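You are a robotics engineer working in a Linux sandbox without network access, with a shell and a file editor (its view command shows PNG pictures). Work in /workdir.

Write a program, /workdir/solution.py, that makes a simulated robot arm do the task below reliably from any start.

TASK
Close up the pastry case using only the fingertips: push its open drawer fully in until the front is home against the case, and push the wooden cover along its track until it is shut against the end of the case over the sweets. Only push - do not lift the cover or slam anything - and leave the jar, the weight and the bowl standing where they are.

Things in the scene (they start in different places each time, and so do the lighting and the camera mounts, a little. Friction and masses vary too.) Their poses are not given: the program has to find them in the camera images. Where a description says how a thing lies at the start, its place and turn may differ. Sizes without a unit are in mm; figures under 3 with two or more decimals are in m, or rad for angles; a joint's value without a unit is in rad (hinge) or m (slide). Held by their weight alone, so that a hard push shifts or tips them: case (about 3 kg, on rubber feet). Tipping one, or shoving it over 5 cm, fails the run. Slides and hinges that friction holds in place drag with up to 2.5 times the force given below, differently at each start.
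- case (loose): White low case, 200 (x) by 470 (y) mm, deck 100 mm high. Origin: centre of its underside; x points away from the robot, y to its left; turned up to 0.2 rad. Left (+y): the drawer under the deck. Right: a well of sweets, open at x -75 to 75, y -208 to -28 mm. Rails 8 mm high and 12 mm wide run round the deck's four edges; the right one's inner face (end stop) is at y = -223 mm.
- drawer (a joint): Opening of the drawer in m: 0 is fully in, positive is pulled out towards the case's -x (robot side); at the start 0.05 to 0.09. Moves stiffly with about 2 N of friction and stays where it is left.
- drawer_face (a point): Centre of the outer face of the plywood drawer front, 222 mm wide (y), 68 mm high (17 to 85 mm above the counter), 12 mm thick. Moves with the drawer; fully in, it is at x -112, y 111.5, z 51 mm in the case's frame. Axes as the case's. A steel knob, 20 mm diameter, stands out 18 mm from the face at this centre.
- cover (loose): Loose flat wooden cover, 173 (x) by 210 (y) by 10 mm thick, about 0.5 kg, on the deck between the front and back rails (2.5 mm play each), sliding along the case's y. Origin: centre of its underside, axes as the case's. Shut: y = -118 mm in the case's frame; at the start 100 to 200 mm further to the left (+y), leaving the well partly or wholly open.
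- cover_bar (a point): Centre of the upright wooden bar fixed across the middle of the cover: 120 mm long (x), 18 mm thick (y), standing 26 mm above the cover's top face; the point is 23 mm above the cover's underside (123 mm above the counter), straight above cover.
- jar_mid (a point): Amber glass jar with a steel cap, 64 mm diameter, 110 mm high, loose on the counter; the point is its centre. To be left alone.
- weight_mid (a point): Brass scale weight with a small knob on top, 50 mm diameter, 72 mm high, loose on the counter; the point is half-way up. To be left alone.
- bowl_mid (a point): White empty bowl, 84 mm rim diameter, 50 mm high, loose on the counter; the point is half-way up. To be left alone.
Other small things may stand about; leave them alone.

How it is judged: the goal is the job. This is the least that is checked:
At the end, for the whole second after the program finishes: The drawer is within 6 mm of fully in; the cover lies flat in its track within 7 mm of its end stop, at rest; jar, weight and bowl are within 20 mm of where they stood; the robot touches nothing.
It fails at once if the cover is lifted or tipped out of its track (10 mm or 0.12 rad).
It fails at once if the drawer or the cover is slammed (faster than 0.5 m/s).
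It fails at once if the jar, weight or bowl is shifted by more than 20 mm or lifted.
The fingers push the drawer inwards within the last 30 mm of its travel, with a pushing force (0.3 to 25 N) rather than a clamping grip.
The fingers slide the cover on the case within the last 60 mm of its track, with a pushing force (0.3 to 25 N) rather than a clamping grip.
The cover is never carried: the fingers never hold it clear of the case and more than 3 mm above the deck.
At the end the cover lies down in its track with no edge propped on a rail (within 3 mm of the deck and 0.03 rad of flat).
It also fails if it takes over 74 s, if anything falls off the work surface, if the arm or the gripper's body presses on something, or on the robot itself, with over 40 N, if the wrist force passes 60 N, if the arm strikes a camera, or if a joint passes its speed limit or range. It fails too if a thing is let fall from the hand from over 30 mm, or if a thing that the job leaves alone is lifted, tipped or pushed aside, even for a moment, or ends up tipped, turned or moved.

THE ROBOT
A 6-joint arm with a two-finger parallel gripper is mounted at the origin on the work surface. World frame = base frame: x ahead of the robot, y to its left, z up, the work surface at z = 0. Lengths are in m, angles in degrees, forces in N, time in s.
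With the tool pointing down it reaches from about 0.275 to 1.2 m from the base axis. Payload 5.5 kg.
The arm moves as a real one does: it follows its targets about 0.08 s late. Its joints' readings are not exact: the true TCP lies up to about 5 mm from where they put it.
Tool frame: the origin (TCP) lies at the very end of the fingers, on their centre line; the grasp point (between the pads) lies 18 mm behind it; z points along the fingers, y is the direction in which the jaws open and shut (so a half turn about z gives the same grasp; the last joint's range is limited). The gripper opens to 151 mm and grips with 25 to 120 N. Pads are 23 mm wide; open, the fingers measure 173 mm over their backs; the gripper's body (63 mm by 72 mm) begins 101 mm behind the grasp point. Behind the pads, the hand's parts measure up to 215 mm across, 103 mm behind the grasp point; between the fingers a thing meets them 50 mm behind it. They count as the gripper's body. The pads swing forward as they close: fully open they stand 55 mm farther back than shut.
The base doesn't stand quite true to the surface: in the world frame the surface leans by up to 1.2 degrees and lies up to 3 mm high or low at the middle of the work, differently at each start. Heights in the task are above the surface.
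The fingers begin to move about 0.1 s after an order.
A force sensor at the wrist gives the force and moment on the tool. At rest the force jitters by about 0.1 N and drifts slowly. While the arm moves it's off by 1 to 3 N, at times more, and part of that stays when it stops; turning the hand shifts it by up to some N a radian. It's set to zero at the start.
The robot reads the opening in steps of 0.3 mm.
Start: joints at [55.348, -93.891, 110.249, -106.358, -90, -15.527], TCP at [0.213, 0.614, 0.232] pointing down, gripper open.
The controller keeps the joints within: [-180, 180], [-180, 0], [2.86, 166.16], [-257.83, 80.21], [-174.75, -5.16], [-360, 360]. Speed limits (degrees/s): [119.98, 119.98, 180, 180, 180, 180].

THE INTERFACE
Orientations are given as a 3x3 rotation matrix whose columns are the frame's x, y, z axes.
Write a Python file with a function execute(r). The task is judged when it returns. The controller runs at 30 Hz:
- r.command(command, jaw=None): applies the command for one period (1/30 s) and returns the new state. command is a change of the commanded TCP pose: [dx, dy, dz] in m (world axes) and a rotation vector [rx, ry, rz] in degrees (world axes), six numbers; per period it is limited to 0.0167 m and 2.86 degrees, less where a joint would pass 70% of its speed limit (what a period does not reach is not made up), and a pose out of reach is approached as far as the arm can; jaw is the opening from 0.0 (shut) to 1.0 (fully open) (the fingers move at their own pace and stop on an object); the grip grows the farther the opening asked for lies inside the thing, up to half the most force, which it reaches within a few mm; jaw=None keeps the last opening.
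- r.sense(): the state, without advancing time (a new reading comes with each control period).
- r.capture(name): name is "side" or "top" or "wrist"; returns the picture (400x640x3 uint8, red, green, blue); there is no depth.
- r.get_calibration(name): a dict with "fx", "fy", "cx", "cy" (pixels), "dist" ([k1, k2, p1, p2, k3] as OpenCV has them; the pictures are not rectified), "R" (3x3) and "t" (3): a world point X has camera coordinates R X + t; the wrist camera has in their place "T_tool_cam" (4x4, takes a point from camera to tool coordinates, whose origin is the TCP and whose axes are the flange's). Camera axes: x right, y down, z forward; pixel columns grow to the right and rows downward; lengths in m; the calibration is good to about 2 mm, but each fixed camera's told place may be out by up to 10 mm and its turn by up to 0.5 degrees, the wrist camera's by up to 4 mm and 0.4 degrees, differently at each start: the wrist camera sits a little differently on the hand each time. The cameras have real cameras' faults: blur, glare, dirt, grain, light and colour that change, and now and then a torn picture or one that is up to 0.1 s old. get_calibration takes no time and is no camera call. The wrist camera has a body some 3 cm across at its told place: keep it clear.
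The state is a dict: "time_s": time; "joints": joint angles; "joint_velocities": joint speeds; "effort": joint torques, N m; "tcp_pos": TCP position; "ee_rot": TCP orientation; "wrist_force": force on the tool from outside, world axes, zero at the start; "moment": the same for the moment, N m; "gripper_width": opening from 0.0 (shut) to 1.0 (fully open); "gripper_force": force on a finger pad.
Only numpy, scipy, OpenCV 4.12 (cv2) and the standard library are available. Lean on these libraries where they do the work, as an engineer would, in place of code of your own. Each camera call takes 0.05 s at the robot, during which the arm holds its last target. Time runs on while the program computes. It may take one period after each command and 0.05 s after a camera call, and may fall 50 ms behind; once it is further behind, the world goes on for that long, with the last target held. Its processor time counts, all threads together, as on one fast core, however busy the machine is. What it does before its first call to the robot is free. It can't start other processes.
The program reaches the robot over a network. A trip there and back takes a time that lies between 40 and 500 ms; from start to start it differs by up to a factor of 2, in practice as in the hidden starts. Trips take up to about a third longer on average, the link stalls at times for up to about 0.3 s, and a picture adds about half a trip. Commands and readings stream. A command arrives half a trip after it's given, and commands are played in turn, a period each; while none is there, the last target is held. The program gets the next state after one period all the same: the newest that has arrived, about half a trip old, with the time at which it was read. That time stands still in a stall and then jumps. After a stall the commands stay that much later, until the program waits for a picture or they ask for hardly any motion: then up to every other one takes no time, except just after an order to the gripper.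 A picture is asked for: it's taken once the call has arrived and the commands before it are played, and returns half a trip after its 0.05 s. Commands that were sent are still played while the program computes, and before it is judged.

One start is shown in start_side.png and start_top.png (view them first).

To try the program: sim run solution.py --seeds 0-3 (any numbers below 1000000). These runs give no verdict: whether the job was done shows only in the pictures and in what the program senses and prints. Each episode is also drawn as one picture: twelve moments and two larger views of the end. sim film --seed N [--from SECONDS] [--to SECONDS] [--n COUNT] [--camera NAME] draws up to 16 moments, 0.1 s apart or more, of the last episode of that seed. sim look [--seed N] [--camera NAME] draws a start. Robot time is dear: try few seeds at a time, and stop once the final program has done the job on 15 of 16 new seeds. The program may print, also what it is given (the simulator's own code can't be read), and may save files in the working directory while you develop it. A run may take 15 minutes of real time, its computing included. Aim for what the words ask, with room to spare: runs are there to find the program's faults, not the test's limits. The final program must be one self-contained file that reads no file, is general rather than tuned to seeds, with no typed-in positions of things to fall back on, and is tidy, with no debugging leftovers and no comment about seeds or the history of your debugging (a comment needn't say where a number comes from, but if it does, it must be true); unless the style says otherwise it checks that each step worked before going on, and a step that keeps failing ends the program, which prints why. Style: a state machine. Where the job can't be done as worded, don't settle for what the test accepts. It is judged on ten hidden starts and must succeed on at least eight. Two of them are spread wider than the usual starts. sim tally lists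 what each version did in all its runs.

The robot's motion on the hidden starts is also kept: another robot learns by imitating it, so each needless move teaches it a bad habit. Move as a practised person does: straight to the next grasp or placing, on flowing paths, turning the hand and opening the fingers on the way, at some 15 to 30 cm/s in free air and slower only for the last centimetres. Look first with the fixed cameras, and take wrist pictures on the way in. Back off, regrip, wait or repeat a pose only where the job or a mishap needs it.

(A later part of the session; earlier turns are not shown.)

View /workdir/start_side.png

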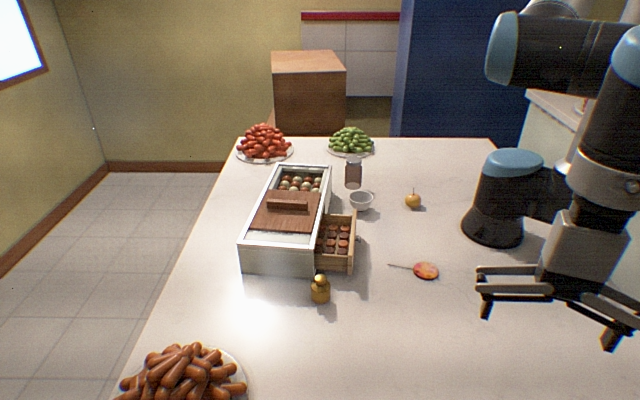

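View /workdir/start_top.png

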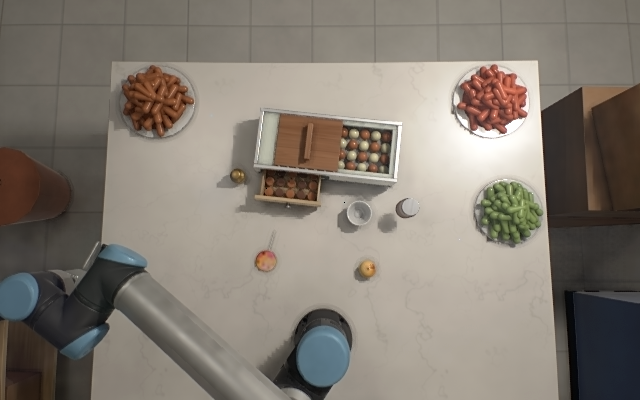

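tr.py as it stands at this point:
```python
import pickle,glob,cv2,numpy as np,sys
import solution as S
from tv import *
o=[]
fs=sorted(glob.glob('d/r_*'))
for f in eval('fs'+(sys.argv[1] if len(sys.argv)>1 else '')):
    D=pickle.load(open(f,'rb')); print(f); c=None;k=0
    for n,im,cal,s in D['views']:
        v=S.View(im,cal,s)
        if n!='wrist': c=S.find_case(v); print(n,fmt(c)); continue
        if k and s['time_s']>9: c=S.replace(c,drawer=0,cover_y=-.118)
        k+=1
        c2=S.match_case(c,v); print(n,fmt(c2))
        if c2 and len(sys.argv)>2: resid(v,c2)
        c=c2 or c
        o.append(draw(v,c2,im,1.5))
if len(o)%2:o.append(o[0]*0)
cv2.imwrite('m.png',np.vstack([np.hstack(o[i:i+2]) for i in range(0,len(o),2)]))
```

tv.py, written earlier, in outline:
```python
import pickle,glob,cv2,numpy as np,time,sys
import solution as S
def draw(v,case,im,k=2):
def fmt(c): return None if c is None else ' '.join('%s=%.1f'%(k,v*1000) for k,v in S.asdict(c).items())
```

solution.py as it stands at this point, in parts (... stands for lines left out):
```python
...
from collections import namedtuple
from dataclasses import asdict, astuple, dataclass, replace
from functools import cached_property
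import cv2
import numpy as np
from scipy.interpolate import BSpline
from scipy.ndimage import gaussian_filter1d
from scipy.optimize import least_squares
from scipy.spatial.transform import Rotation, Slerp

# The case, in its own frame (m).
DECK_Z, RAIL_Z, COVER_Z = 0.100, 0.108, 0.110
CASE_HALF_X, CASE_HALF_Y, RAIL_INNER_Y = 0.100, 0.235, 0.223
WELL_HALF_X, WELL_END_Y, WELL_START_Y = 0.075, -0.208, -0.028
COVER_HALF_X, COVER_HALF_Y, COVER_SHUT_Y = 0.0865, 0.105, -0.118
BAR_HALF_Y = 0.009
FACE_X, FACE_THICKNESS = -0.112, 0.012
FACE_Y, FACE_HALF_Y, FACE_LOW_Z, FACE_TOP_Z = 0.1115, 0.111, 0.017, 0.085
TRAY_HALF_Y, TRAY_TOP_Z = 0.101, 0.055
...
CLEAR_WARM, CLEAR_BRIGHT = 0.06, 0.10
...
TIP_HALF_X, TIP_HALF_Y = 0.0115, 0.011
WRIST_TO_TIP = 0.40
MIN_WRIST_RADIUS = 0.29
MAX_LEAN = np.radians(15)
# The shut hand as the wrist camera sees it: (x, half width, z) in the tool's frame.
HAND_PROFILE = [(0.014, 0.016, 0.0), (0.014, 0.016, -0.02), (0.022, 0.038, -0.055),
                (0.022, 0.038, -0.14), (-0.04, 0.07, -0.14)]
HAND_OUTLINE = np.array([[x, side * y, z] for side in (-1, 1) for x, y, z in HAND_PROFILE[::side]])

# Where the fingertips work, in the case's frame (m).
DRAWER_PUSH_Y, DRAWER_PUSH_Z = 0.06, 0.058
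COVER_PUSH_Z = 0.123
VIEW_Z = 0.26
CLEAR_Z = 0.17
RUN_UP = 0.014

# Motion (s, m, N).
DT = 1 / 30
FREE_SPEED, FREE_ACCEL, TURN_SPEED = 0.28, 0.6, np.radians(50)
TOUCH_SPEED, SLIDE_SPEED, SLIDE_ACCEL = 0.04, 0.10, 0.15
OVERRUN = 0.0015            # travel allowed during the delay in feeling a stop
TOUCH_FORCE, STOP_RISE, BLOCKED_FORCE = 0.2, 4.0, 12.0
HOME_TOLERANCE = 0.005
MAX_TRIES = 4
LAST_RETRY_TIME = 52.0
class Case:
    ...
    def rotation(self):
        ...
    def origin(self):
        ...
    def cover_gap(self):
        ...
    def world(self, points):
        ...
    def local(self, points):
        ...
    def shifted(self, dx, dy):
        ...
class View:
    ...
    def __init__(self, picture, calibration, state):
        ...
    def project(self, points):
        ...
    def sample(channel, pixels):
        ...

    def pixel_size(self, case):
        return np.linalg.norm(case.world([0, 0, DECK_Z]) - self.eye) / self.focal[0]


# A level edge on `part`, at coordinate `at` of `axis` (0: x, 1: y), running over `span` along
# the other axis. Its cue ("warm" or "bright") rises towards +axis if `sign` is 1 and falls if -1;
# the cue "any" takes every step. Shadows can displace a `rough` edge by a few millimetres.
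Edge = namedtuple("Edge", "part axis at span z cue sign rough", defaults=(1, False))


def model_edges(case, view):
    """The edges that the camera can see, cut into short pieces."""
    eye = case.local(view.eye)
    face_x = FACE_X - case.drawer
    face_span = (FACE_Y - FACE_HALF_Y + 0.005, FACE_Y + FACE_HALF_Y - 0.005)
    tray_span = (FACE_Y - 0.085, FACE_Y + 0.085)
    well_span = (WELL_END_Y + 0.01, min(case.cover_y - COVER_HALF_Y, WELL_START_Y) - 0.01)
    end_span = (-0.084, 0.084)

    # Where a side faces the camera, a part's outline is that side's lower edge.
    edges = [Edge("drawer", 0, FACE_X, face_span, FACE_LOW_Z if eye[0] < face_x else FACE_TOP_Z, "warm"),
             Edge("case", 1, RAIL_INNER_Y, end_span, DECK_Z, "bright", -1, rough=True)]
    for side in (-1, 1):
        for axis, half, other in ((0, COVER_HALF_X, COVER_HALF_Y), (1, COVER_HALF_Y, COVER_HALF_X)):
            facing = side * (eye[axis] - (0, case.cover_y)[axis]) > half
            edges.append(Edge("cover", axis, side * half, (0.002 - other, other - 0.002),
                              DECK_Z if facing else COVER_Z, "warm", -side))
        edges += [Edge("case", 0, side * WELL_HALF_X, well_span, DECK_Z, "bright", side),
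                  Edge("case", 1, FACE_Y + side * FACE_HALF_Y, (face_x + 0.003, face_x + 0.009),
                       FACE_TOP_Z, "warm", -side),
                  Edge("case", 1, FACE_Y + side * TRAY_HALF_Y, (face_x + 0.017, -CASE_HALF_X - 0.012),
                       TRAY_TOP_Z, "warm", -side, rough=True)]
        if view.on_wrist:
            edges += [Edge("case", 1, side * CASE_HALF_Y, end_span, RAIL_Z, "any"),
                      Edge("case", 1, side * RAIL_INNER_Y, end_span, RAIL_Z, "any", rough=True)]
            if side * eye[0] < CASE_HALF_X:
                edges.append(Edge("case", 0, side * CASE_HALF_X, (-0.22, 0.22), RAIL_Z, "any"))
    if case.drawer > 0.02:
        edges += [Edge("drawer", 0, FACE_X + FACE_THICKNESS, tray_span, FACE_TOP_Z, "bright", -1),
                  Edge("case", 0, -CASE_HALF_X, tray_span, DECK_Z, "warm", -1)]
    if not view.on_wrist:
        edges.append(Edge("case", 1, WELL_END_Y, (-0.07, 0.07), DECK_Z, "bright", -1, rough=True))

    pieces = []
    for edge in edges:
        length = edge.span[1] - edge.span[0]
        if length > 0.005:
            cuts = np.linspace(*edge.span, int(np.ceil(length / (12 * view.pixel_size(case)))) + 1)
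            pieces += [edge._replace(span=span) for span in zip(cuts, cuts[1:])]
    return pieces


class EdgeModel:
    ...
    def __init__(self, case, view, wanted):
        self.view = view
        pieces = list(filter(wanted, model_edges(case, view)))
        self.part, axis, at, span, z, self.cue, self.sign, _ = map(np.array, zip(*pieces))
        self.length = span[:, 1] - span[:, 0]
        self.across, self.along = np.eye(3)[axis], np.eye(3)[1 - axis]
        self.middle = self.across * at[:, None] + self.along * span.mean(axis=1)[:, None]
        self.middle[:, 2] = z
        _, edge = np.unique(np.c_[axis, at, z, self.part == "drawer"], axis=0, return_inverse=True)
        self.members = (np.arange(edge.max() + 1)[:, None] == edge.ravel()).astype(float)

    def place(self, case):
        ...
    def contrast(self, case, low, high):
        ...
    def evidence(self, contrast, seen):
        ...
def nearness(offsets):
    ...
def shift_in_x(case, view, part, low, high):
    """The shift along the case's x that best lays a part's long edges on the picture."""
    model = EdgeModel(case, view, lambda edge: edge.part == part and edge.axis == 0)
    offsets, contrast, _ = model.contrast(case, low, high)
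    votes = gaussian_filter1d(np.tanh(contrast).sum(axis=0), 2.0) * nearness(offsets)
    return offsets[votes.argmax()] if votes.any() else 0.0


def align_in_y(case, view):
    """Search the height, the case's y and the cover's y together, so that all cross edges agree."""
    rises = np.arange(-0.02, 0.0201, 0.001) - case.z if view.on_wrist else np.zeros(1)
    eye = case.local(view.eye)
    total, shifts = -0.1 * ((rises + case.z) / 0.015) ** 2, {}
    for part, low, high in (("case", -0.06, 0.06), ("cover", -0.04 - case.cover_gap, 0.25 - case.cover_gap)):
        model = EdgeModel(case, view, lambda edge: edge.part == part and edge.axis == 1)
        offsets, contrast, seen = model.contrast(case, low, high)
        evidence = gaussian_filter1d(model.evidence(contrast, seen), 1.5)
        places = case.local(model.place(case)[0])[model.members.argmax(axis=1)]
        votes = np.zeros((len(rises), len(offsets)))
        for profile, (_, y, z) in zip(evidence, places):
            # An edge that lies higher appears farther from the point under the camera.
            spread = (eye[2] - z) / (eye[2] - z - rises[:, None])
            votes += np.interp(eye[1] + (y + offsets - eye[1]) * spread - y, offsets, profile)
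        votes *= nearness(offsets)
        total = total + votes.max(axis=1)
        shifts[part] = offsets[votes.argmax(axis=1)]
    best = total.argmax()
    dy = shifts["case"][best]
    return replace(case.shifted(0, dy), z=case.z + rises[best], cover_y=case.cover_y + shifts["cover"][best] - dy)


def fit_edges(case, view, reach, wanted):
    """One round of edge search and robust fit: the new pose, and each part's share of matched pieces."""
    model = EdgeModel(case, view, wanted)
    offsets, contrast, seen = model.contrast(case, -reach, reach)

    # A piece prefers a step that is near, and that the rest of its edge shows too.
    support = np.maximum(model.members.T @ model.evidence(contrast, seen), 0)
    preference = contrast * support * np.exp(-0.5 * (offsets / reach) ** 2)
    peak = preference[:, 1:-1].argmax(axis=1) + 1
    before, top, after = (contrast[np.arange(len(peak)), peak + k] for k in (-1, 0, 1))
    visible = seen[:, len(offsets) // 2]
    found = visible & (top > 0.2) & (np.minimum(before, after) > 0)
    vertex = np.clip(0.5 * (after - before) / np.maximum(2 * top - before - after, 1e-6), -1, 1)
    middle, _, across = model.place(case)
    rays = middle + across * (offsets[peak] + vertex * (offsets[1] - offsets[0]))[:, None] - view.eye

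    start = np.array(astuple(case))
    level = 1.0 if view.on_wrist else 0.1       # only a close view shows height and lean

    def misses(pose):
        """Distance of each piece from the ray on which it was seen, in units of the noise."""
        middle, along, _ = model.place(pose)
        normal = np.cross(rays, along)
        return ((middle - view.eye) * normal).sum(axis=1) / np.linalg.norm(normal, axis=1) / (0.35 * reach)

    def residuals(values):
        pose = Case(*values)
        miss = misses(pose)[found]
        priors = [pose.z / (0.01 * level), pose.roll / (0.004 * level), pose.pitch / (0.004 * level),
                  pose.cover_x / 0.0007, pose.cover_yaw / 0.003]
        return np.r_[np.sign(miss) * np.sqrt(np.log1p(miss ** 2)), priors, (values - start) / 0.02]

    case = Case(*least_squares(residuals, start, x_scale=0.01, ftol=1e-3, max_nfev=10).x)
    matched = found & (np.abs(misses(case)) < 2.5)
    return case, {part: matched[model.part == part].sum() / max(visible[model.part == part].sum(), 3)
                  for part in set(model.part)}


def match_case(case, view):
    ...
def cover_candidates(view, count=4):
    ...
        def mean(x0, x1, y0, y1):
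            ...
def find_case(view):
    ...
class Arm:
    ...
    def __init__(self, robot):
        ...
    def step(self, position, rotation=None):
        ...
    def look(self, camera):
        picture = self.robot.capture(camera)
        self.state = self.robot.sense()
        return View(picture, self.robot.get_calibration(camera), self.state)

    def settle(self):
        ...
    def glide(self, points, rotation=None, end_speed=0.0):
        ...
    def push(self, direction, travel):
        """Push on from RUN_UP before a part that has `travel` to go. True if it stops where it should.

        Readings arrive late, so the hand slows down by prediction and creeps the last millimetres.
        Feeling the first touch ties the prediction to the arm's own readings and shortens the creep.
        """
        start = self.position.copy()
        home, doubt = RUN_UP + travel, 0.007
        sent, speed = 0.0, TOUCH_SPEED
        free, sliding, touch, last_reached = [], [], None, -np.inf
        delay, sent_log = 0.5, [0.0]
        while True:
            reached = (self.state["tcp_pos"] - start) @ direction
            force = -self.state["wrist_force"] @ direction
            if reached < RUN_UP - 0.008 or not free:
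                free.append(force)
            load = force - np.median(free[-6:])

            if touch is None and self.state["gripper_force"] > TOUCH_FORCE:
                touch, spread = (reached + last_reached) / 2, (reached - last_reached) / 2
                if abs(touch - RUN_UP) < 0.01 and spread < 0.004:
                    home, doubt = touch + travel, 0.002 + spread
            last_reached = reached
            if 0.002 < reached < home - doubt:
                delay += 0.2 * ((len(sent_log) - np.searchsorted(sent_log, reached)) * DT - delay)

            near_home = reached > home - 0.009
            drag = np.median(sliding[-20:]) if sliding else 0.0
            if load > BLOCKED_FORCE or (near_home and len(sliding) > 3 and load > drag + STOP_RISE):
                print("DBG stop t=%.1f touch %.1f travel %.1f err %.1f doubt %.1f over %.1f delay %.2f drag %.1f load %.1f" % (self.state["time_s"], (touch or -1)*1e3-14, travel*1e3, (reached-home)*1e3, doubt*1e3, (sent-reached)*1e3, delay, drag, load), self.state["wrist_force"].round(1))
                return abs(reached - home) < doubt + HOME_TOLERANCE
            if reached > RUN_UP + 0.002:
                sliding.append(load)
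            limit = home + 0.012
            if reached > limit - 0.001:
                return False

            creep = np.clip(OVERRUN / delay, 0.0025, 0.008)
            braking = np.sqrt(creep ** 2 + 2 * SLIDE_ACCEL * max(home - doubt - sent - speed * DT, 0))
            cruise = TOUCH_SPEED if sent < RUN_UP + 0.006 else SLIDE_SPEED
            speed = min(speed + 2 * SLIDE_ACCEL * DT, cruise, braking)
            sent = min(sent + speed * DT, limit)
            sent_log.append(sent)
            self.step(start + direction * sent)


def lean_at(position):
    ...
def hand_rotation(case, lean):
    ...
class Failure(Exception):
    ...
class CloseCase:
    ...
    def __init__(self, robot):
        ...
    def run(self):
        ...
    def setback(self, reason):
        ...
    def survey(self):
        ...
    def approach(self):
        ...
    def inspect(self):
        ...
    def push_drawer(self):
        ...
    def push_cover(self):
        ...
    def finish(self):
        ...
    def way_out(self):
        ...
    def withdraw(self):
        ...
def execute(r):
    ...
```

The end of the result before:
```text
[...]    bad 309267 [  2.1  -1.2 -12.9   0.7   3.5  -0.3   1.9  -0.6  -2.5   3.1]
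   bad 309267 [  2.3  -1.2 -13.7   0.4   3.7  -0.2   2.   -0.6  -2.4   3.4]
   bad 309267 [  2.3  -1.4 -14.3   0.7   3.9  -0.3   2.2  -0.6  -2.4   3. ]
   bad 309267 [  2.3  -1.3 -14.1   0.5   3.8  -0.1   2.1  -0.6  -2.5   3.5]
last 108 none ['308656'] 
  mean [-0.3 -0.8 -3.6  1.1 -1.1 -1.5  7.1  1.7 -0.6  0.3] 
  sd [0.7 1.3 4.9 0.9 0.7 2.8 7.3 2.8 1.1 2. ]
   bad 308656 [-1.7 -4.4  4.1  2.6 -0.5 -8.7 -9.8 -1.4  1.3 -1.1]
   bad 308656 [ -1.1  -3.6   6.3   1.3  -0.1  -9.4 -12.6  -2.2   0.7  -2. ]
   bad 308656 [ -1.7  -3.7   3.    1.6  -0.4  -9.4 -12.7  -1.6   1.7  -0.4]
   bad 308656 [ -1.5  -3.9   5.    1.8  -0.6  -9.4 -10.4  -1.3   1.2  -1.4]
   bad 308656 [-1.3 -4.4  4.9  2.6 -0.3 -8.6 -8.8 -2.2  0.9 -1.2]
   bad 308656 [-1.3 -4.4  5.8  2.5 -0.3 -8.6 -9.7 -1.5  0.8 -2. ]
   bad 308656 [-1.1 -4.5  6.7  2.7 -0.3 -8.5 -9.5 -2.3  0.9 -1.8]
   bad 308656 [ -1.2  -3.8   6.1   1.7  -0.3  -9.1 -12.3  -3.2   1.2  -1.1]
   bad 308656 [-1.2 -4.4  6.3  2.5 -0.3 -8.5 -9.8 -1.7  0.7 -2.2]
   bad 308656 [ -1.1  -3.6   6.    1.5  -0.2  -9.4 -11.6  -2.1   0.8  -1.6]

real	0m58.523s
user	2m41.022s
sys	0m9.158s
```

```bash
cd /workdir; python3 - <<'E'
s=open('solution.py').read()
def rep(a,b):
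    global s
    assert s.count(a)==1,a
    s=s.replace(a,b)
a=s.index("def align_in_y"); b=s.index("def fit_edges")
s=s[:a]+'''def align_in_y(case, view):
    """Search height, roll, the case's y and the cover's y together, so that all cross edges agree."""
    heights, rolls = np.zeros(1), np.zeros(1)
    if view.on_wrist:
        heights, rolls = (grid.ravel() for grid in np.mgrid[-0.018:0.018:25j, -0.024:0.024:7j])
    eye = case.local(view.eye)
    total, shifts = -0.15 * (heights / 0.01) ** 2 - 0.05 * (rolls / 0.01) ** 2, {}
    for part, low, high in (("case", -0.06, 0.06), ("cover", -0.04 - case.cover_gap, 0.25 - case.cover_gap)):
        model = EdgeModel(case, view, lambda edge: edge.part == part and edge.axis == 1)
        offsets, contrast, seen = model.contrast(case, low, high)
        evidence = gaussian_filter1d(model.evidence(contrast, seen), 1.5)
        places = case.local(model.place(case)[0])[model.members.argmax(axis=1)]
        votes = np.zeros((len(heights), len(offsets)))
        for profile, (_, y, z) in zip(evidence, places):
            # An edge that lies higher appears farther from the point under the camera.
            rise = (heights - case.z + (rolls - case.roll) * y)[:, None]
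            aside = y + offsets - (rolls[:, None] - case.roll) * z - eye[1]
            votes += np.interp(eye[1] + aside * (eye[2] - z) / (eye[2] - z - rise) - y, offsets, profile)
        votes *= nearness(offsets)
        total = total + votes.max(axis=1)
        shifts[part] = offsets[votes.argmax(axis=1)]
    best = total.argmax()
    dy = shifts["case"][best]
    return replace(case.shifted(0, dy), z=heights[best], roll=rolls[best],
                   cover_y=case.cover_y + shifts["cover"][best] - dy)


'''+s[b:]
rep('''    if not view.on_wrist:
        edges.append(''','''    if view.on_wrist:
        # The cover's leading edge is plainest over the strip of deck beside the well.
        edges.append(Edge("cover", 1, -COVER_HALF_Y, (0.002 - COVER_HALF_X, -WELL_HALF_X - 0.002), COVER_Z, "warm"))
    else:
        edges.append(''')
rep('''    for edge in edges:
        length''','''    for number, edge in enumerate(edges):
        length''')
rep("edge._replace(span=span) for","edge._replace(span=span, number=number) for")
rep('''sign rough", defaults=(1, False))''','''sign rough number", defaults=(1, False, 0))''')
rep("by a few millimetres.\n","by a few millimetres.\n# The pieces cut from one edge share a `number`.\n")
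rep("self.sign, _ = map","self.sign, _, number = map")
rep('''        _, edge = np.unique(np.c_[axis, at, z, self.part == "drawer"], axis=0, return_inverse=True)
        self.members = (np.arange(edge.max() + 1)[:, None] == edge.ravel()).astype(float)''','''        self.members = (np.unique(number)[:, None] == number).astype(float)''')
rep("pose.roll / (0.004 * level), pose.pitch / (0.004 * level)","pose.roll / (0.006 * level), pose.pitch / (0.006 * level)")
open('solution.py','w').write(s)
E
python3 stress.py 8; python3 tr.py '' | grep -v top
python3 - <<'E'
import pickle,cv2,numpy as np,solution as S
from tv import *
V=pickle.load(open('d/r_1799218309267.pkl','rb'))['views']
top=S.find_case(S.View(*V[0][1:])); v=S.View(*V[1][1:]); c=S.match_case(top,v); print(fmt(top),fmt(c)); resid(v,c)
cv2.imwrite('m.png',draw(v,c,V[1][1],4)[:800,500:2500])
E
```

View /workdir/m.png

```text
x y yaw cover drawer z roll pitch
top 72 none [] 
  mean [-0.3 -0.6  0.3  0.5 -0.4 -0.1 -0.   0.  -0.   0.1] 
  sd [0.6 2.2 3.9 2.3 1.4 0.1 0.  0.  0.1 0.2]
first 72 none [] 
  mean [ 0.2 -0.1 -0.9  0.1  0.2 -0.   0.6 -0.2 -0.2  0.3] 
  sd [0.6 0.4 3.6 0.3 1.6 0.3 1.3 0.6 0.6 0.9]
   bad 983613 [  0.3  -1.1   1.1   1.1 -10.1  -0.6   5.5  -2.   -0.4  -0.6]
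   bad 309267 [  2.2  -1.2 -13.9   0.5   3.5   0.    3.2  -0.9  -2.1   2.7]
   bad 309267 [  2.4  -1.4 -14.2   0.8   3.9   0.    4.5  -1.4  -2.5   3. ]
   bad 309267 [  2.3  -1.3 -14.2   0.3   3.9  -0.1   2.8  -1.   -2.7   3.6]
   bad 309267 [  2.3  -1.2 -12.8   0.5   3.5   0.2   4.9  -1.4  -2.4   3.3]
   bad 309267 [  2.2  -1.3 -12.8   0.8   3.6  -0.1   4.7  -1.3  -2.6   3.2]
last 72 none [] 
  mean [-0.3 -0.5 -3.5  1.4 -1.2 -0.7 14.7  2.3 -0.6  0.6] 
  sd [0.7 0.8 4.6 0.6 0.6 1.6 8.3 5.4 1.2 1.9]
   bad 308656 [ -1.3  -3.8   4.7   1.6  -0.3  -9.1 -14.3  -3.4   1.1  -1.1]
d/r_1799217966808.pkl
wrist x=660.3 y=-69.1 yaw=-180.4 cover_y=-10.5 drawer=54.1 z=-6.7 roll=-5.4 pitch=-2.3 cover_x=0.2 cover_yaw=-1.7
wrist x=661.4 y=-69.3 yaw=-185.2 cover_y=-116.4 drawer=-0.4 z=-8.2 roll=-1.4 pitch=0.9 cover_x=-0.9 cover_yaw=-1.4
d/r_1799217983613.pkl
wrist x=693.6 y=-56.5 yaw=-180.0 cover_y=40.4 drawer=79.9 z=-2.8 roll=-5.6 pitch=1.6 cover_x=2.1 cover_yaw=-2.4
wrist x=693.4 y=-57.1 yaw=-183.0 cover_y=-117.4 drawer=-1.7 z=-3.8 roll=21.2 pitch=3.4 cover_x=1.3 cover_yaw=-1.1
d/r_1799218002999.pkl
wrist x=696.8 y=72.2 yaw=121.6 cover_y=67.0 drawer=78.0 z=-7.7 roll=-1.8 pitch=3.3 cover_x=1.9 cover_yaw=-1.2
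wrist x=695.6 y=71.2 yaw=120.1 cover_y=-116.3 drawer=-0.3 z=-7.8 roll=4.2 pitch=8.7 cover_x=1.1 cover_yaw=-2.7
d/r_1799218308656.pkl
wrist x=666.1 y=-39.1 yaw=-89.3 cover_y=21.0 drawer=53.1 z=-7.8 roll=1.6 pitch=0.2 cover_x=-1.6 cover_yaw=-0.0
wrist x=665.9 y=-38.3 yaw=-84.2 cover_y=-118.0 drawer=-0.5 z=-9.2 roll=14.8 pitch=-4.3 cover_x=-1.1 cover_yaw=-0.7
d/r_1799218309267.pkl
wrist x=685.1 y=-2.0 yaw=-150.5 cover_y=60.2 drawer=72.6 z=-4.2 roll=-3.6 pitch=1.5 cover_x=2.4 cover_yaw=-0.3
wrist x=683.9 y=-3.6 yaw=-163.6 cover_y=-115.8 drawer=-0.8 z=-6.2 roll=7.4 pitch=10.5 cover_x=0.7 cover_yaw=3.4
d/r_1799218317744.pkl
wrist x=684.1 y=-63.7 yaw=-37.5 cover_y=47.9 drawer=87.5 z=-1.6 roll=-5.4 pitch=0.8 cover_x=2.7 cover_yaw=-2.3
wrist x=683.2 y=-65.0 yaw=-45.5 cover_y=-116.7 drawer=-0.9 z=-2.1 roll=11.7 pitch=13.0 cover_x=2.0 cover_yaw=-1.8
d/r_1799218318908.pkl
wrist x=608.9 y=-129.2 yaw=39.8 cover_y=28.9 drawer=53.9 z=-7.3 roll=1.5 pitch=-0.3 cover_x=-1.2 cover_yaw=2.6
wrist x=609.5 y=-129.8 yaw=38.3 cover_y=-116.8 drawer=-2.0 z=-6.2 roll=16.4 pitch=-6.3 cover_x=0.2 cover_yaw=0.5
d/r_1799218382392.pkl
wrist x=555.3 y=48.7 yaw=-97.7 cover_y=-17.8 drawer=60.8 z=-3.8 roll=-0.8 pitch=2.2 cover_x=1.7 cover_yaw=-1.5
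wrist x=555.3 y=48.6 yaw=-102.3 cover_y=-116.2 drawer=-1.8 z=-2.2 roll=26.3 pitch=1.9 cover_x=0.9 cover_yaw=1.9
d/r_1799218385404.pkl
wrist x=627.7 y=82.3 yaw=117.5 cover_y=24.9 drawer=83.8 z=-4.6 roll=-7.4 pitch=1.2 cover_x=1.9 cover_yaw=0.3
wrist x=628.4 y=83.0 yaw=120.1 cover_y=-115.8 drawer=-1.0 z=-5.8 roll=7.2 pitch=4.8 cover_x=-1.5 cover_yaw=-0.4
x=677.3 y=2.3 yaw=-165.1 cover_y=57.0 drawer=73.3 z=0.0 roll=0.0 pitch=0.0 cover_x=0.3 cover_yaw=-0.5 x=685.1 y=-2.0 yaw=-150.5 cover_y=60.2 drawer=72.6 z=-4.2 roll=-3.6 pitch=1.5 cover_x=2.4 cover_yaw=-0.3
      dr0 -112: 0.0 c0.97 | ca1 223: -1.7 c0.73 | co0 -86.5: 0.6 c2.68 | co1 -105: 0.9 c1.44 | ca0 -75: 0.0 c3.29 | ca1 0.5: 1.7 c1.39 | ca1 10.5: 0.0 c1.40 | ca1 -235: 0.0 c1.13 | ca1 -223: 0.6 c1.41 | co1 105: 0.0 c2.41 | ca1 222.5: 0.6 c1.06 | ca1 212.5: -0.6 c1.06 | ca1 235: -0.9 c0.68 | ca1 223: -0.9 c1.61 | dr0 -100: 0.0 c2.26 | ca0 -100: 0.0 c1.73
      {'cover': 0.85, 'drawer': 1.0, 'case': 1.0}
```

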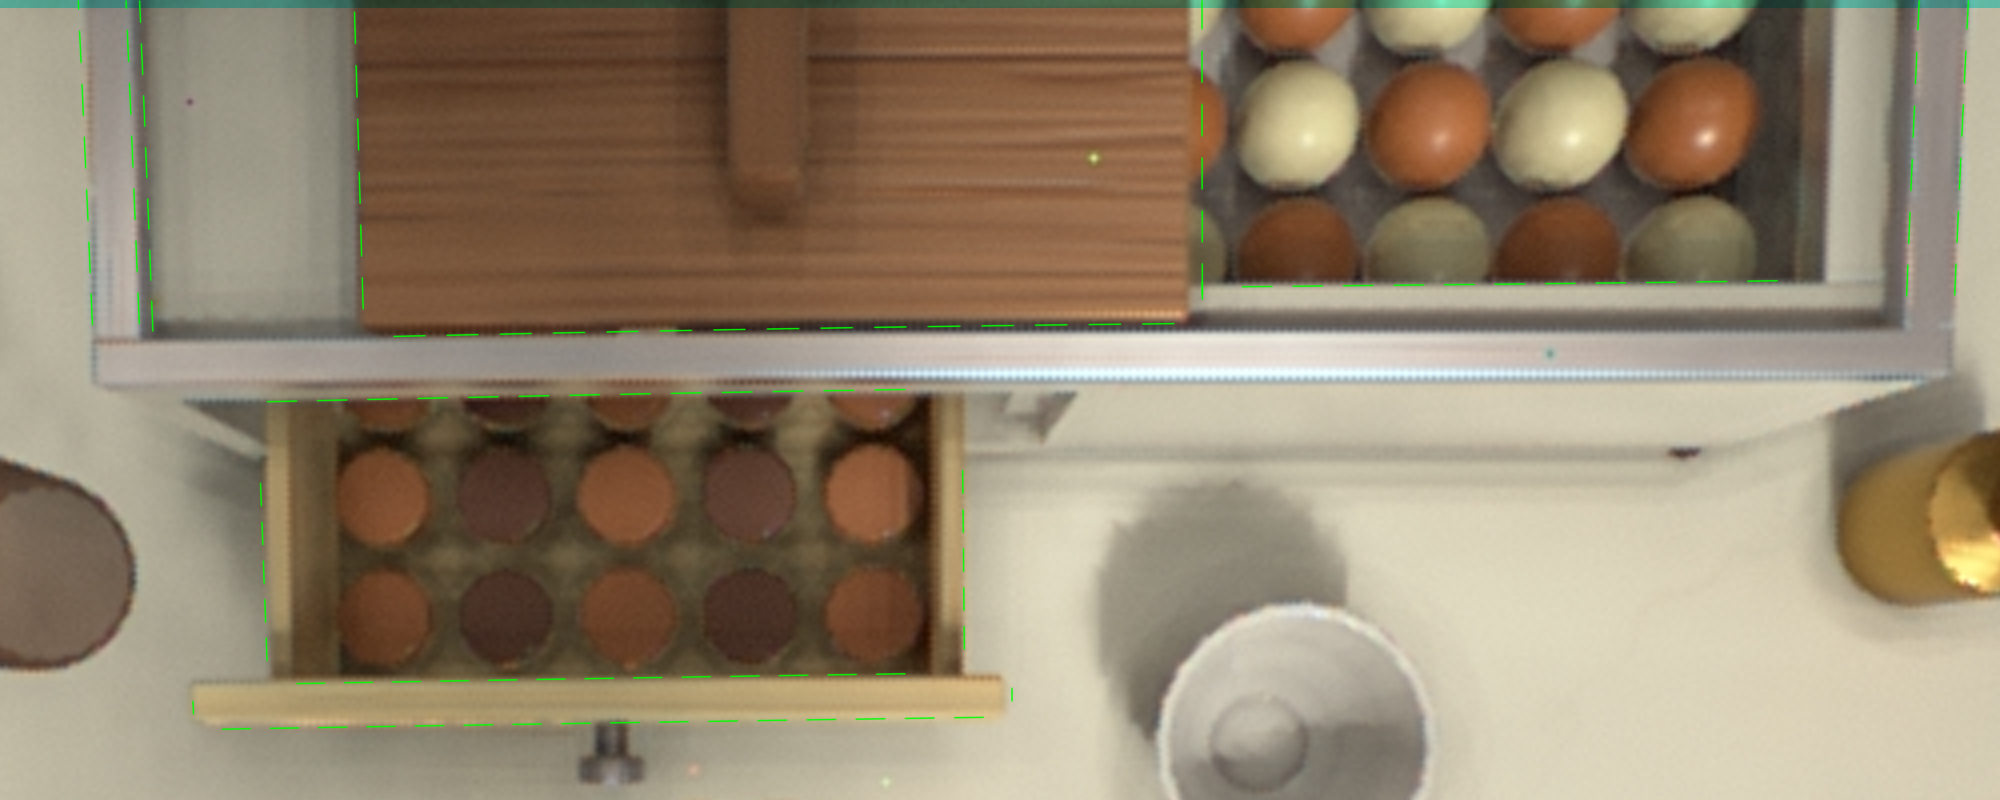

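```bash
cd /workdir; python3 - <<'E'
s=open('solution.py').read()
def rep(a,b):
    global s
    assert s.count(a)==1,a
    s=s.replace(a,b)
rep('''Edge("case", 0, -CASE_HALF_X, tray_span, DECK_Z, "warm", -1)]''','''Edge("case", 0, -CASE_HALF_X, tray_span,
                       FACE_TOP_Z if eye[0] < -CASE_HALF_X else RAIL_Z, "warm", -1)]''')
rep('''            if side * eye[0] < CASE_HALF_X:
                edges.append(Edge("case", 0, side * CASE_HALF_X, (-0.22, 0.22), RAIL_Z, "any"))
''','''            # Of a long rail's two upper edges, the one that faces away from the camera is sharp.
            half = CASE_HALF_X if side * eye[0] < CASE_HALF_X else RAIL_INNER_X
            edges.append(Edge("case", 0, side * half, (-0.22, 0.22), RAIL_Z, "any"))
''')
rep("CASE_HALF_X, CASE_HALF_Y, RAIL_INNER_Y = 0.100, 0.235, 0.223","CASE_HALF_X, CASE_HALF_Y = 0.100, 0.235\nRAIL_INNER_X, RAIL_INNER_Y = 0.088, 0.223")
rep("pose.roll / (0.006 * level), pose.pitch / (0.006 * level)","pose.roll / (0.004 * level), pose.pitch / (0.004 * level)")
rep("abs(touch - RUN_UP) < 0.01 and","abs(touch - RUN_UP) < 0.007 and")
rep("0.002 + spread","0.0015 + spread")
rep("DRAWER_PUSH_Z = 0.06, 0.058","DRAWER_PUSH_Z = 0.06, 0.062")
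rep('''        self.state = self.robot.sense()
        return View''','''        self.state = self.robot.sense()
        return View''')
open('solution.py','w').write(s)
E
python3 stress.py 8; python3 tr.py '' 1| grep -v top | cut -c1-420
python3 - <<'E'
import pickle,glob,numpy as np
for f in sorted(glob.glob('/workdir/d/r_*')):
    D=pickle.load(open(f,'rb')); L=D['log']; p=D['views'][0][3]['tcp_pos']+L[:,1:4].sum(0); print((D['views'][-1][3]['tcp_pos']-p)*1000)
E
```

```text
x y yaw cover drawer z roll pitch
top 72 none [] 
  mean [-0.1 -0.2  0.9  0.1 -0.3 -0.  -0.   0.   0.  -0. ] 
  sd [0.5 2.1 3.7 2.2 1.3 0.1 0.  0.  0.1 0.2]
first 72 none [] 
  mean [-0.1 -0.3 -0.6  0.2 -0.1  0.   0.   0.1  0.  -0. ] 
  sd [1.  1.6 5.1 1.5 1.2 0.8 0.5 0.5 0.2 0.8]
   bad 983613 [ -1.8 -12.6  -0.3  12.3  -9.8  -1.    0.2  -1.1  -0.4  -0.6]
   bad 309267 [ -8.3  -4.7 -43.2   2.9  -2.6   6.1   1.2   0.5  -1.   -4.5]
last 72 none [] 
  mean [-0.7 -0.1  0.5  0.9 -1.1 -0.9  8.4  2.5 -0.2 -0.4] 
  sd [0.9 0.8 3.5 0.9 0.7 1.6 4.8 3.  0.9 2. ]
   bad 308656 [-0.4 -4.5 -1.6  2.2 -0.4 -8.9 -7.2 -1.5 -0.1  1.8]
d/r_1799217966808.pkl
wrist x=660.8 y=-69.5 yaw=-186.2 cover_y=-10.2 drawer=55.1 z=-6.5 roll=-2.9 pitch=-4.2 cover_x=0.2 cover_yaw=-1.1
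      dr0 -112: 0.0 c1.09 | ca1 223: -2.3 c0.64 | co0 -86.5: 0.0 c2.84 | co1 -105: 0.6 c1.65 | ca0 -75: 1.1 c3.86 | ca1 0.5: 1.7 c0.75 | ca1 10.5: 0.6 c1.06 | ca1 -235: 0.0 c1.65 | ca1 -223: 0.6 c0.88 | ca0 -88: 0.6 c2.97 | co1 105: 0.0 c2.72 | ca1 222.5: -1.1 c1.60 | ca1 212.5: -0.6 c1.28 | ca1 235: 0.0 c0.76 | ca1 223: -1.7 c0.52 | dr0 -100: 0.0 c3.21 | ca0 -100: 0.6 c2.83
      {'cover': 1.0, 'case': 1.0, 'drawer': 1.0}
wrist x=661.4 y=-69.3 yaw=-185.2 cover_y=-116.4 drawer=-0.4 z=-8.2 roll=-1.2 pitch=0.6 cover_x=-0.9 cover_yaw=-1.3
      dr0 -112: 0.0 c1.10 | ca1 223: -0.5 c0.56 | co0 -86.5: 0.0 c1.77 | co1 -105: 0.0 c2.21 | ca1 0.5: 1.6 c0.74 | ca1 -235: 0.0 c1.23 | ca1 -223: 0.5 c2.28 | ca0 -100: 0.0 c1.31 | co1 105: 0.0 c2.08 | ca1 222.5: -1.1 c1.23 | ca1 235: 0.0 c1.22 | ca1 223: -1.1 c0.37
      {'cover': 0.92, 'case': 1.0, 'drawer': 1.0}
d/r_1799217983613.pkl
wrist x=694.7 y=-57.3 yaw=-187.6 cover_y=41.0 drawer=81.6 z=-2.4 roll=-0.3 pitch=0.8 cover_x=1.0 cover_yaw=-1.9
      dr0 -112: -0.6 c0.51 | ca1 223: -3.4 c1.26 | co0 -86.5: 0.0 c3.53 | co1 -105: 1.1 c1.22 | ca0 -75: 0.0 c2.66 | ca1 0.5: 0.0 c0.78 | ca1 10.5: 0.0 c0.40 | ca1 -235: 0.0 c0.47 | ca1 -223: 1.1 c0.51 | ca0 -88: 0.0 c2.46 | co1 105: -0.3 c2.51 | ca1 222.5: 0.6 c0.27 | ca1 212.5: 0.6 c0.65 | ca1 235: 0.0 c0.32 | ca1 223: -0.8 c0.94 | dr0 -100: 0.0 c2.68 | ca0 -100: 0.0 c2.48
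      {'cover': 0.97, 'case': 1.0, 'drawer': 1.0}
wrist x=693.4 y=-57.0 yaw=-183.0 cover_y=-117.9 drawer=-1.7 z=-4.0 roll=16.5 pitch=2.7 cover_x=1.3 cover_yaw=-1.5
      dr0 -112: 0.0 c0.83 | ca1 223: -3.2 c1.21 | co0 -86.5: 0.0 c2.14 | co1 -105: 0.5 c2.42 | ca1 0.5: -2.1 c0.63 | ca1 -235: -0.5 c0.60 | ca1 -223: -0.5 c2.63 | ca0 -100: 0.0 c0.40 | co1 105: -0.5 c2.61 | ca1 222.5: 0.0 c0.48 | ca1 235: 0.5 c0.49 | ca1 223: 0.5 c0.88
      {'cover': 0.98, 'case': 0.89, 'drawer': 0.93}
d/r_1799218002999.pkl
wrist x=698.0 y=72.1 yaw=116.0 cover_y=67.4 drawer=80.0 z=-7.7 roll=1.1 pitch=3.0 cover_x=0.5 cover_yaw=0.9
      dr0 -112: -0.6 c1.43 | ca1 223: -4.0 c1.51 | co0 -86.5: 0.0 c2.51 | co1 -105: 0.0 c1.28 | ca0 -75: 0.0 c2.56 | ca1 0.5: -1.2 c1.76 | ca1 10.5: -1.7 c0.53 | ca0 -88: 0.0 c1.14 | co1 105: 0.0 c1.75 | ca1 222.5: 0.0 c0.77 | ca1 212.5: -2.9 c1.01 | ca1 235: 0.0 c0.73 | ca1 223: 0.0 c1.22 | dr0 -100: 0.6 c2.42 | ca0 -100: -0.6 c1.38
      {'cover': 0.93, 'case': 0.98, 'drawer': 1.0}
wrist x=695.9 y=71.3 yaw=120.1 cover_y=-116.4 drawer=-0.2 z=-7.9 roll=3.4 pitch=5.4 cover_x=1.0 cover_yaw=-2.7
      dr0 -112: 0.0 c0.96 | ca1 223: -3.8 c1.01 | co0 -86.5: 0.5 c2.06 | co1 -105: 0.0 c2.01 | ca1 0.5: -3.3 c0.64 | ca1 -235: 0.0 c0.51 | ca1 -223: 0.0 c2.23 | ca0 -100: -0.5 c1.26 | co0 86.5: -0.3 c1.85 | co1 105: 0.0 c1.71 | ca1 222.5: 2.2 c1.02 | ca1 235: 0.5 c0.79 | ca1 223: 0.5 c1.46
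      {'cover': 1.0, 'case': 1.0, 'drawer': 1.0}
d/r_1799218308656.pkl
wrist x=665.0 y=-38.7 yaw=-83.2 cover_y=20.6 drawer=51.4 z=-7.9 roll=-1.5 pitch=-0.2 cover_x=-0.4 cover_yaw=-3.0
      dr0 -112: 0.0 c1.27 | ca1 223: -3.9 c1.29 | co0 -86.5: 0.0 c1.72 | co1 -105: 0.6 c1.60 | ca0 -75: 0.0 c2.76 | ca1 0.5: 0.6 c1.04 | ca1 10.5: -3.4 c1.14 | ca1 -235: -0.6 c0.44 | ca1 -223: 1.1 c0.83 | ca0 -88: 0.0 c2.08 | co1 105: -0.3 c2.32 | ca1 222.5: 0.0 c0.93 | ca1 212.5: -1.1 c1.12 | ca1 235: 0.0 c0.71 | ca1 223: 0.0 c1.19 | dr0 -100: 0.0 c3.74 | ca0 -100: 3.4 c2.16
      {'cover': 1.0, 'case': 1.0, 'drawer': 1.0}
wrist x=665.7 y=-38.1 yaw=-84.0 cover_y=-118.5 drawer=-0.6 z=-9.3 roll=10.6 pitch=-2.3 cover_x=-1.2 cover_yaw=-1.1
      dr0 -112: 0.0 c1.19 | ca1 223: -3.7 c1.30 | co0 -86.5: -0.5 c3.19 | co1 -105: 1.1 c2.25 | ca1 -235: -0.5 c0.51 | ca1 -223: -0.5 c2.31 | ca0 -100: 0.0 c1.72 | co1 105: -0.5 c2.41 | ca1 222.5: 2.6 c1.34 | ca1 235: 0.3 c0.89 | ca1 223: 0.8 c1.25
      {'cover': 1.0, 'case': 0.97, 'drawer': 1.0}
d/r_1799218309267.pkl
wrist x=686.2 y=-2.8 yaw=-158.1 cover_y=60.8 drawer=74.2 z=-4.2 roll=-0.9 pitch=-1.8 cover_x=1.2 cover_yaw=2.5
      dr0 -112: 0.0 c0.97 | ca1 223: -1.1 c0.71 | co0 -86.5: 0.6 c2.63 | co1 -105: 0.9 c1.46 | ca0 -75: 0.6 c3.31 | ca1 0.5: 1.1 c1.38 | ca1 10.5: -0.6 c1.42 | ca1 -235: 0.0 c1.13 | ca1 -223: 1.1 c1.40 | ca0 -88: -0.6 c3.13 | co1 105: 0.0 c2.43 | ca1 222.5: 0.0 c1.10 | ca1 212.5: -1.1 c1.10 | ca1 235: -0.3 c0.70 | ca1 223: -0.6 c1.57 | dr0 -100: 0.0 c2.22 | ca0 -100: 0.0 c1.78
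      {'cover': 0.81, 'case': 1.0, 'drawer': 1.0}
wrist x=684.4 y=-3.5 yaw=-163.9 cover_y=-116.2 drawer=-0.6 z=-6.4 roll=4.7 pitch=6.0 cover_x=0.6 cover_yaw=2.9
      dr0 -112: 0.0 c0.85 | ca1 223: 0.0 c0.92 | co0 -86.5: 0.0 c1.58 | co1 -105: 0.0 c2.36 | ca1 -235: 0.0 c0.79 | ca1 -223: 1.1 c2.53 | ca0 -100: 0.0 c1.45 | co0 86.5: 0.5 c2.84 | co1 105: 0.0 c2.55 | ca1 222.5: -1.6 c1.04 | ca1 235: 0.3 c0.69 | ca1 223: -0.5 c1.29
      {'cover': 0.98, 'case': 1.0, 'drawer': 1.0}
d/r_1799218317744.pkl
wrist x=684.8 y=-64.4 yaw=-45.8 cover_y=48.6 drawer=89.5 z=-1.6 roll=-0.8 pitch=0.5 cover_x=1.4 cover_yaw=0.3
      dr0 -112: 0.6 c1.03 | ca1 223: 0.0 c1.38 | co0 -86.5: 0.0 c3.32 | co1 -105: 1.1 c1.50 | ca0 -75: 0.6 c2.56 | ca1 0.5: -0.6 c1.49 | ca1 10.5: -1.7 c1.19 | ca1 -235: 0.0 c1.51 | ca1 -223: 0.6 c1.09 | ca0 -88: 0.0 c1.97 | co1 105: -0.6 c2.32 | ca1 222.5: 0.0 c1.29 | ca1 212.5: -1.7 c1.13 | ca1 235: 0.0 c0.86 | ca1 223: -0.6 c1.80 | dr0 -100: -0.6 c1.26 | ca0 -100: -0.6 c2.48
      {'cover': 1.0, 'case': 1.0, 'drawer': 1.0}
wrist x=684.0 y=-64.8 yaw=-46.0 cover_y=-117.3 drawer=-0.6 z=-2.3 roll=8.2 pitch=6.3 cover_x=2.0 cover_yaw=-2.1
      dr0 -112: 0.0 c1.32 | ca1 223: 0.0 c1.23 | co0 -86.5: 0.5 c1.84 | co1 -105: 0.5 c2.21 | ca1 -235: -0.5 c1.06 | ca1 -223: 0.3 c2.29 | ca0 -100: 0.0 c1.59 | co1 105: 0.0 c2.04 | ca1 222.5: -0.5 c1.13 | ca1 235: 0.3 c0.92 | ca1 223: -0.3 c1.23
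      {'cover': 1.0, 'case': 0.95, 'drawer': 1.0}
d/r_1799218318908.pkl
wrist x=608.8 y=-129.2 yaw=38.8 cover_y=28.8 drawer=53.7 z=-7.3 roll=0.1 pitch=-2.7 cover_x=-0.8 cover_yaw=2.9
      dr0 -112: -0.6 c1.81 | ca1 223: -3.3 c1.66 | co0 -86.5: 0.0 c1.90 | co1 -105: 0.0 c0.72 | ca0 -75: 0.6 c2.93 | ca1 0.5: -1.1 c1.62 | ca1 10.5: -1.1 c1.31 | ca1 -235: 0.0 c0.74 | ca1 -223: 0.0 c2.55 | ca0 -88: -0.6 c2.26 | co1 105: -0.3 c1.70 | ca1 222.5: 0.0 c1.18 | ca1 212.5: -1.1 c1.27 | ca1 235: 0.3 c0.55 | ca1 223: 0.6 c3.34 | dr0 -100: 2.2 c2.49 | ca0 -100: 2.2 c2.80
      {'cover': 0.91, 'case': 0.93, 'drawer': 0.76}
wrist x=609.2 y=-129.7 yaw=38.5 cover_y=-117.2 drawer=-2.1 z=-6.4 roll=12.3 pitch=-3.3 cover_x=0.2 cover_yaw=0.3
      dr0 -112: 0.0 c1.36 | ca1 223: -3.7 c1.46 | co0 -86.5: 0.0 c2.31 | co1 -105: 0.5 c2.14 | ca1 0.5: 2.1 c1.04 | ca1 -235: 0.0 c0.89 | ca1 -223: 0.0 c3.02 | ca0 -100: 0.0 c2.08 | co1 105: -0.5 c2.16 | ca1 222.5: -2.1 c1.67 | ca1 235: 0.5 c0.61 | ca1 223: 1.1 c3.16
      {'cover': 0.87, 'case': 0.97, 'drawer': 1.0}
d/r_1799218382392.pkl
wrist x=556.4 y=48.3 yaw=-103.2 cover_y=-17.4 drawer=62.6 z=-3.7 roll=1.3 pitch=0.6 cover_x=0.8 cover_yaw=0.5
      dr0 -112: -0.6 c1.31 | ca1 223: 0.0 c1.01 | co0 -86.5: 0.0 c3.63 | co1 -105: 0.6 c0.74 | ca0 -75: 0.0 c1.87 | ca1 0.5: 0.0 c1.13 | ca1 10.5: -0.6 c1.02 | ca1 -235: 0.0 c1.13 | ca1 -223: 1.1 c1.70 | ca0 -88: 0.0 c1.17 | co1 105: 0.0 c1.01 | ca1 222.5: 0.6 c1.01 | ca1 212.5: -0.8 c1.28 | ca1 235: 0.0 c0.70 | ca1 223: 1.1 c2.08 | dr0 -100: 0.6 c3.51 | ca0 -100: 0.0 c1.85
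      {'cover': 0.94, 'case': 0.99, 'drawer': 1.0}
wrist x=555.4 y=49.0 yaw=-101.1 cover_y=-118.3 drawer=-1.8 z=-1.7 roll=11.8 pitch=0.8 cover_x=0.8 cover_yaw=1.5
      dr0 -112: 0.0 c1.20 | ca1 223: -0.5 c1.14 | co0 -86.5: 0.0 c2.02 | co1 -105: 2.6 c1.93 | ca1 0.5: -0.5 c0.95 | ca1 -235: 0.0 c0.76 | ca1 -223: 1.0 c2.34 | ca0 -100: 0.0 c1.51 | co1 105: 0.0 c2.02 | ca1 222.5: -2.6 c1.60 | ca1 235: 0.0 c0.88 | ca1 223: -0.5 c1.41
      {'cover': 0.86, 'case': 0.98, 'drawer': 1.0}
d/r_1799218385404.pkl
wrist x=627.5 y=82.0 yaw=114.9 cover_y=25.4 drawer=83.6 z=-4.3 roll=-3.0 pitch=-1.0 cover_x=2.2 cover_yaw=0.9
      dr0 -112: 0.6 c1.17 | ca1 223: -2.3 c0.59 | co0 -86.5: 0.0 c2.93 | co1 -105: 2.0 c1.28 | ca0 -75: 1.1 c2.97 | ca1 0.5: 1.1 c1.15 | ca1 10.5: 0.0 c1.29 | ca1 -235: 0.0 c1.00 | ca1 -223: 0.6 c0.86 | ca0 -88: 0.0 c2.61 | co1 105: 0.0 c1.89 | ca1 222.5: 0.0 c1.45 | ca1 212.5: 0.6 c1.10 | ca1 235: -0.6 c0.43 | ca1 223: -0.6 c0.90 | dr0 -100: -0.6 c2.71 | ca0 -100: 0.0 c2.21
      {'cover': 0.89, 'case': 1.0, 'drawer': 1.0}
wrist x=628.4 y=83.0 yaw=118.8 cover_y=-116.0 drawer=-0.9 z=-5.9 roll=5.6 pitch=3.8 cover_x=-1.3 cover_yaw=-0.0
      dr0 -112: 0.0 c1.36 | ca1 223: 0.8 c0.96 | co0 -86.5: 0.0 c3.77 | co1 -105: 0.0 c2.00 | ca1 0.5: -1.6 c0.92 | ca1 -235: 0.0 c0.75 | ca1 -223: 1.1 c2.37 | ca0 -100: 0.0 c2.37 | co1 105: 0.0 c1.84 | ca1 222.5: 1.1 c1.11 | ca1 235: 0.0 c0.70 | ca1 223: 0.5 c1.35
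      {'cover': 0.94, 'case': 0.98, 'drawer': 1.0}
[0.00553497 0.0179536  0.03056681]
[0.00343029 0.01485937 0.02143762]
[-0.00049914  0.00242635  0.01266685]
[-0.00158978  0.00229865  0.01147322]
[0.00452601 0.02009318 0.04225195]
[0.00059074 0.00390243 0.00872543]
[-0.00275763 -0.00048561  0.01596981]
[0.00079218 0.0110238  0.00980261]
[-0.00237074  0.00310447  0.01996461]
```

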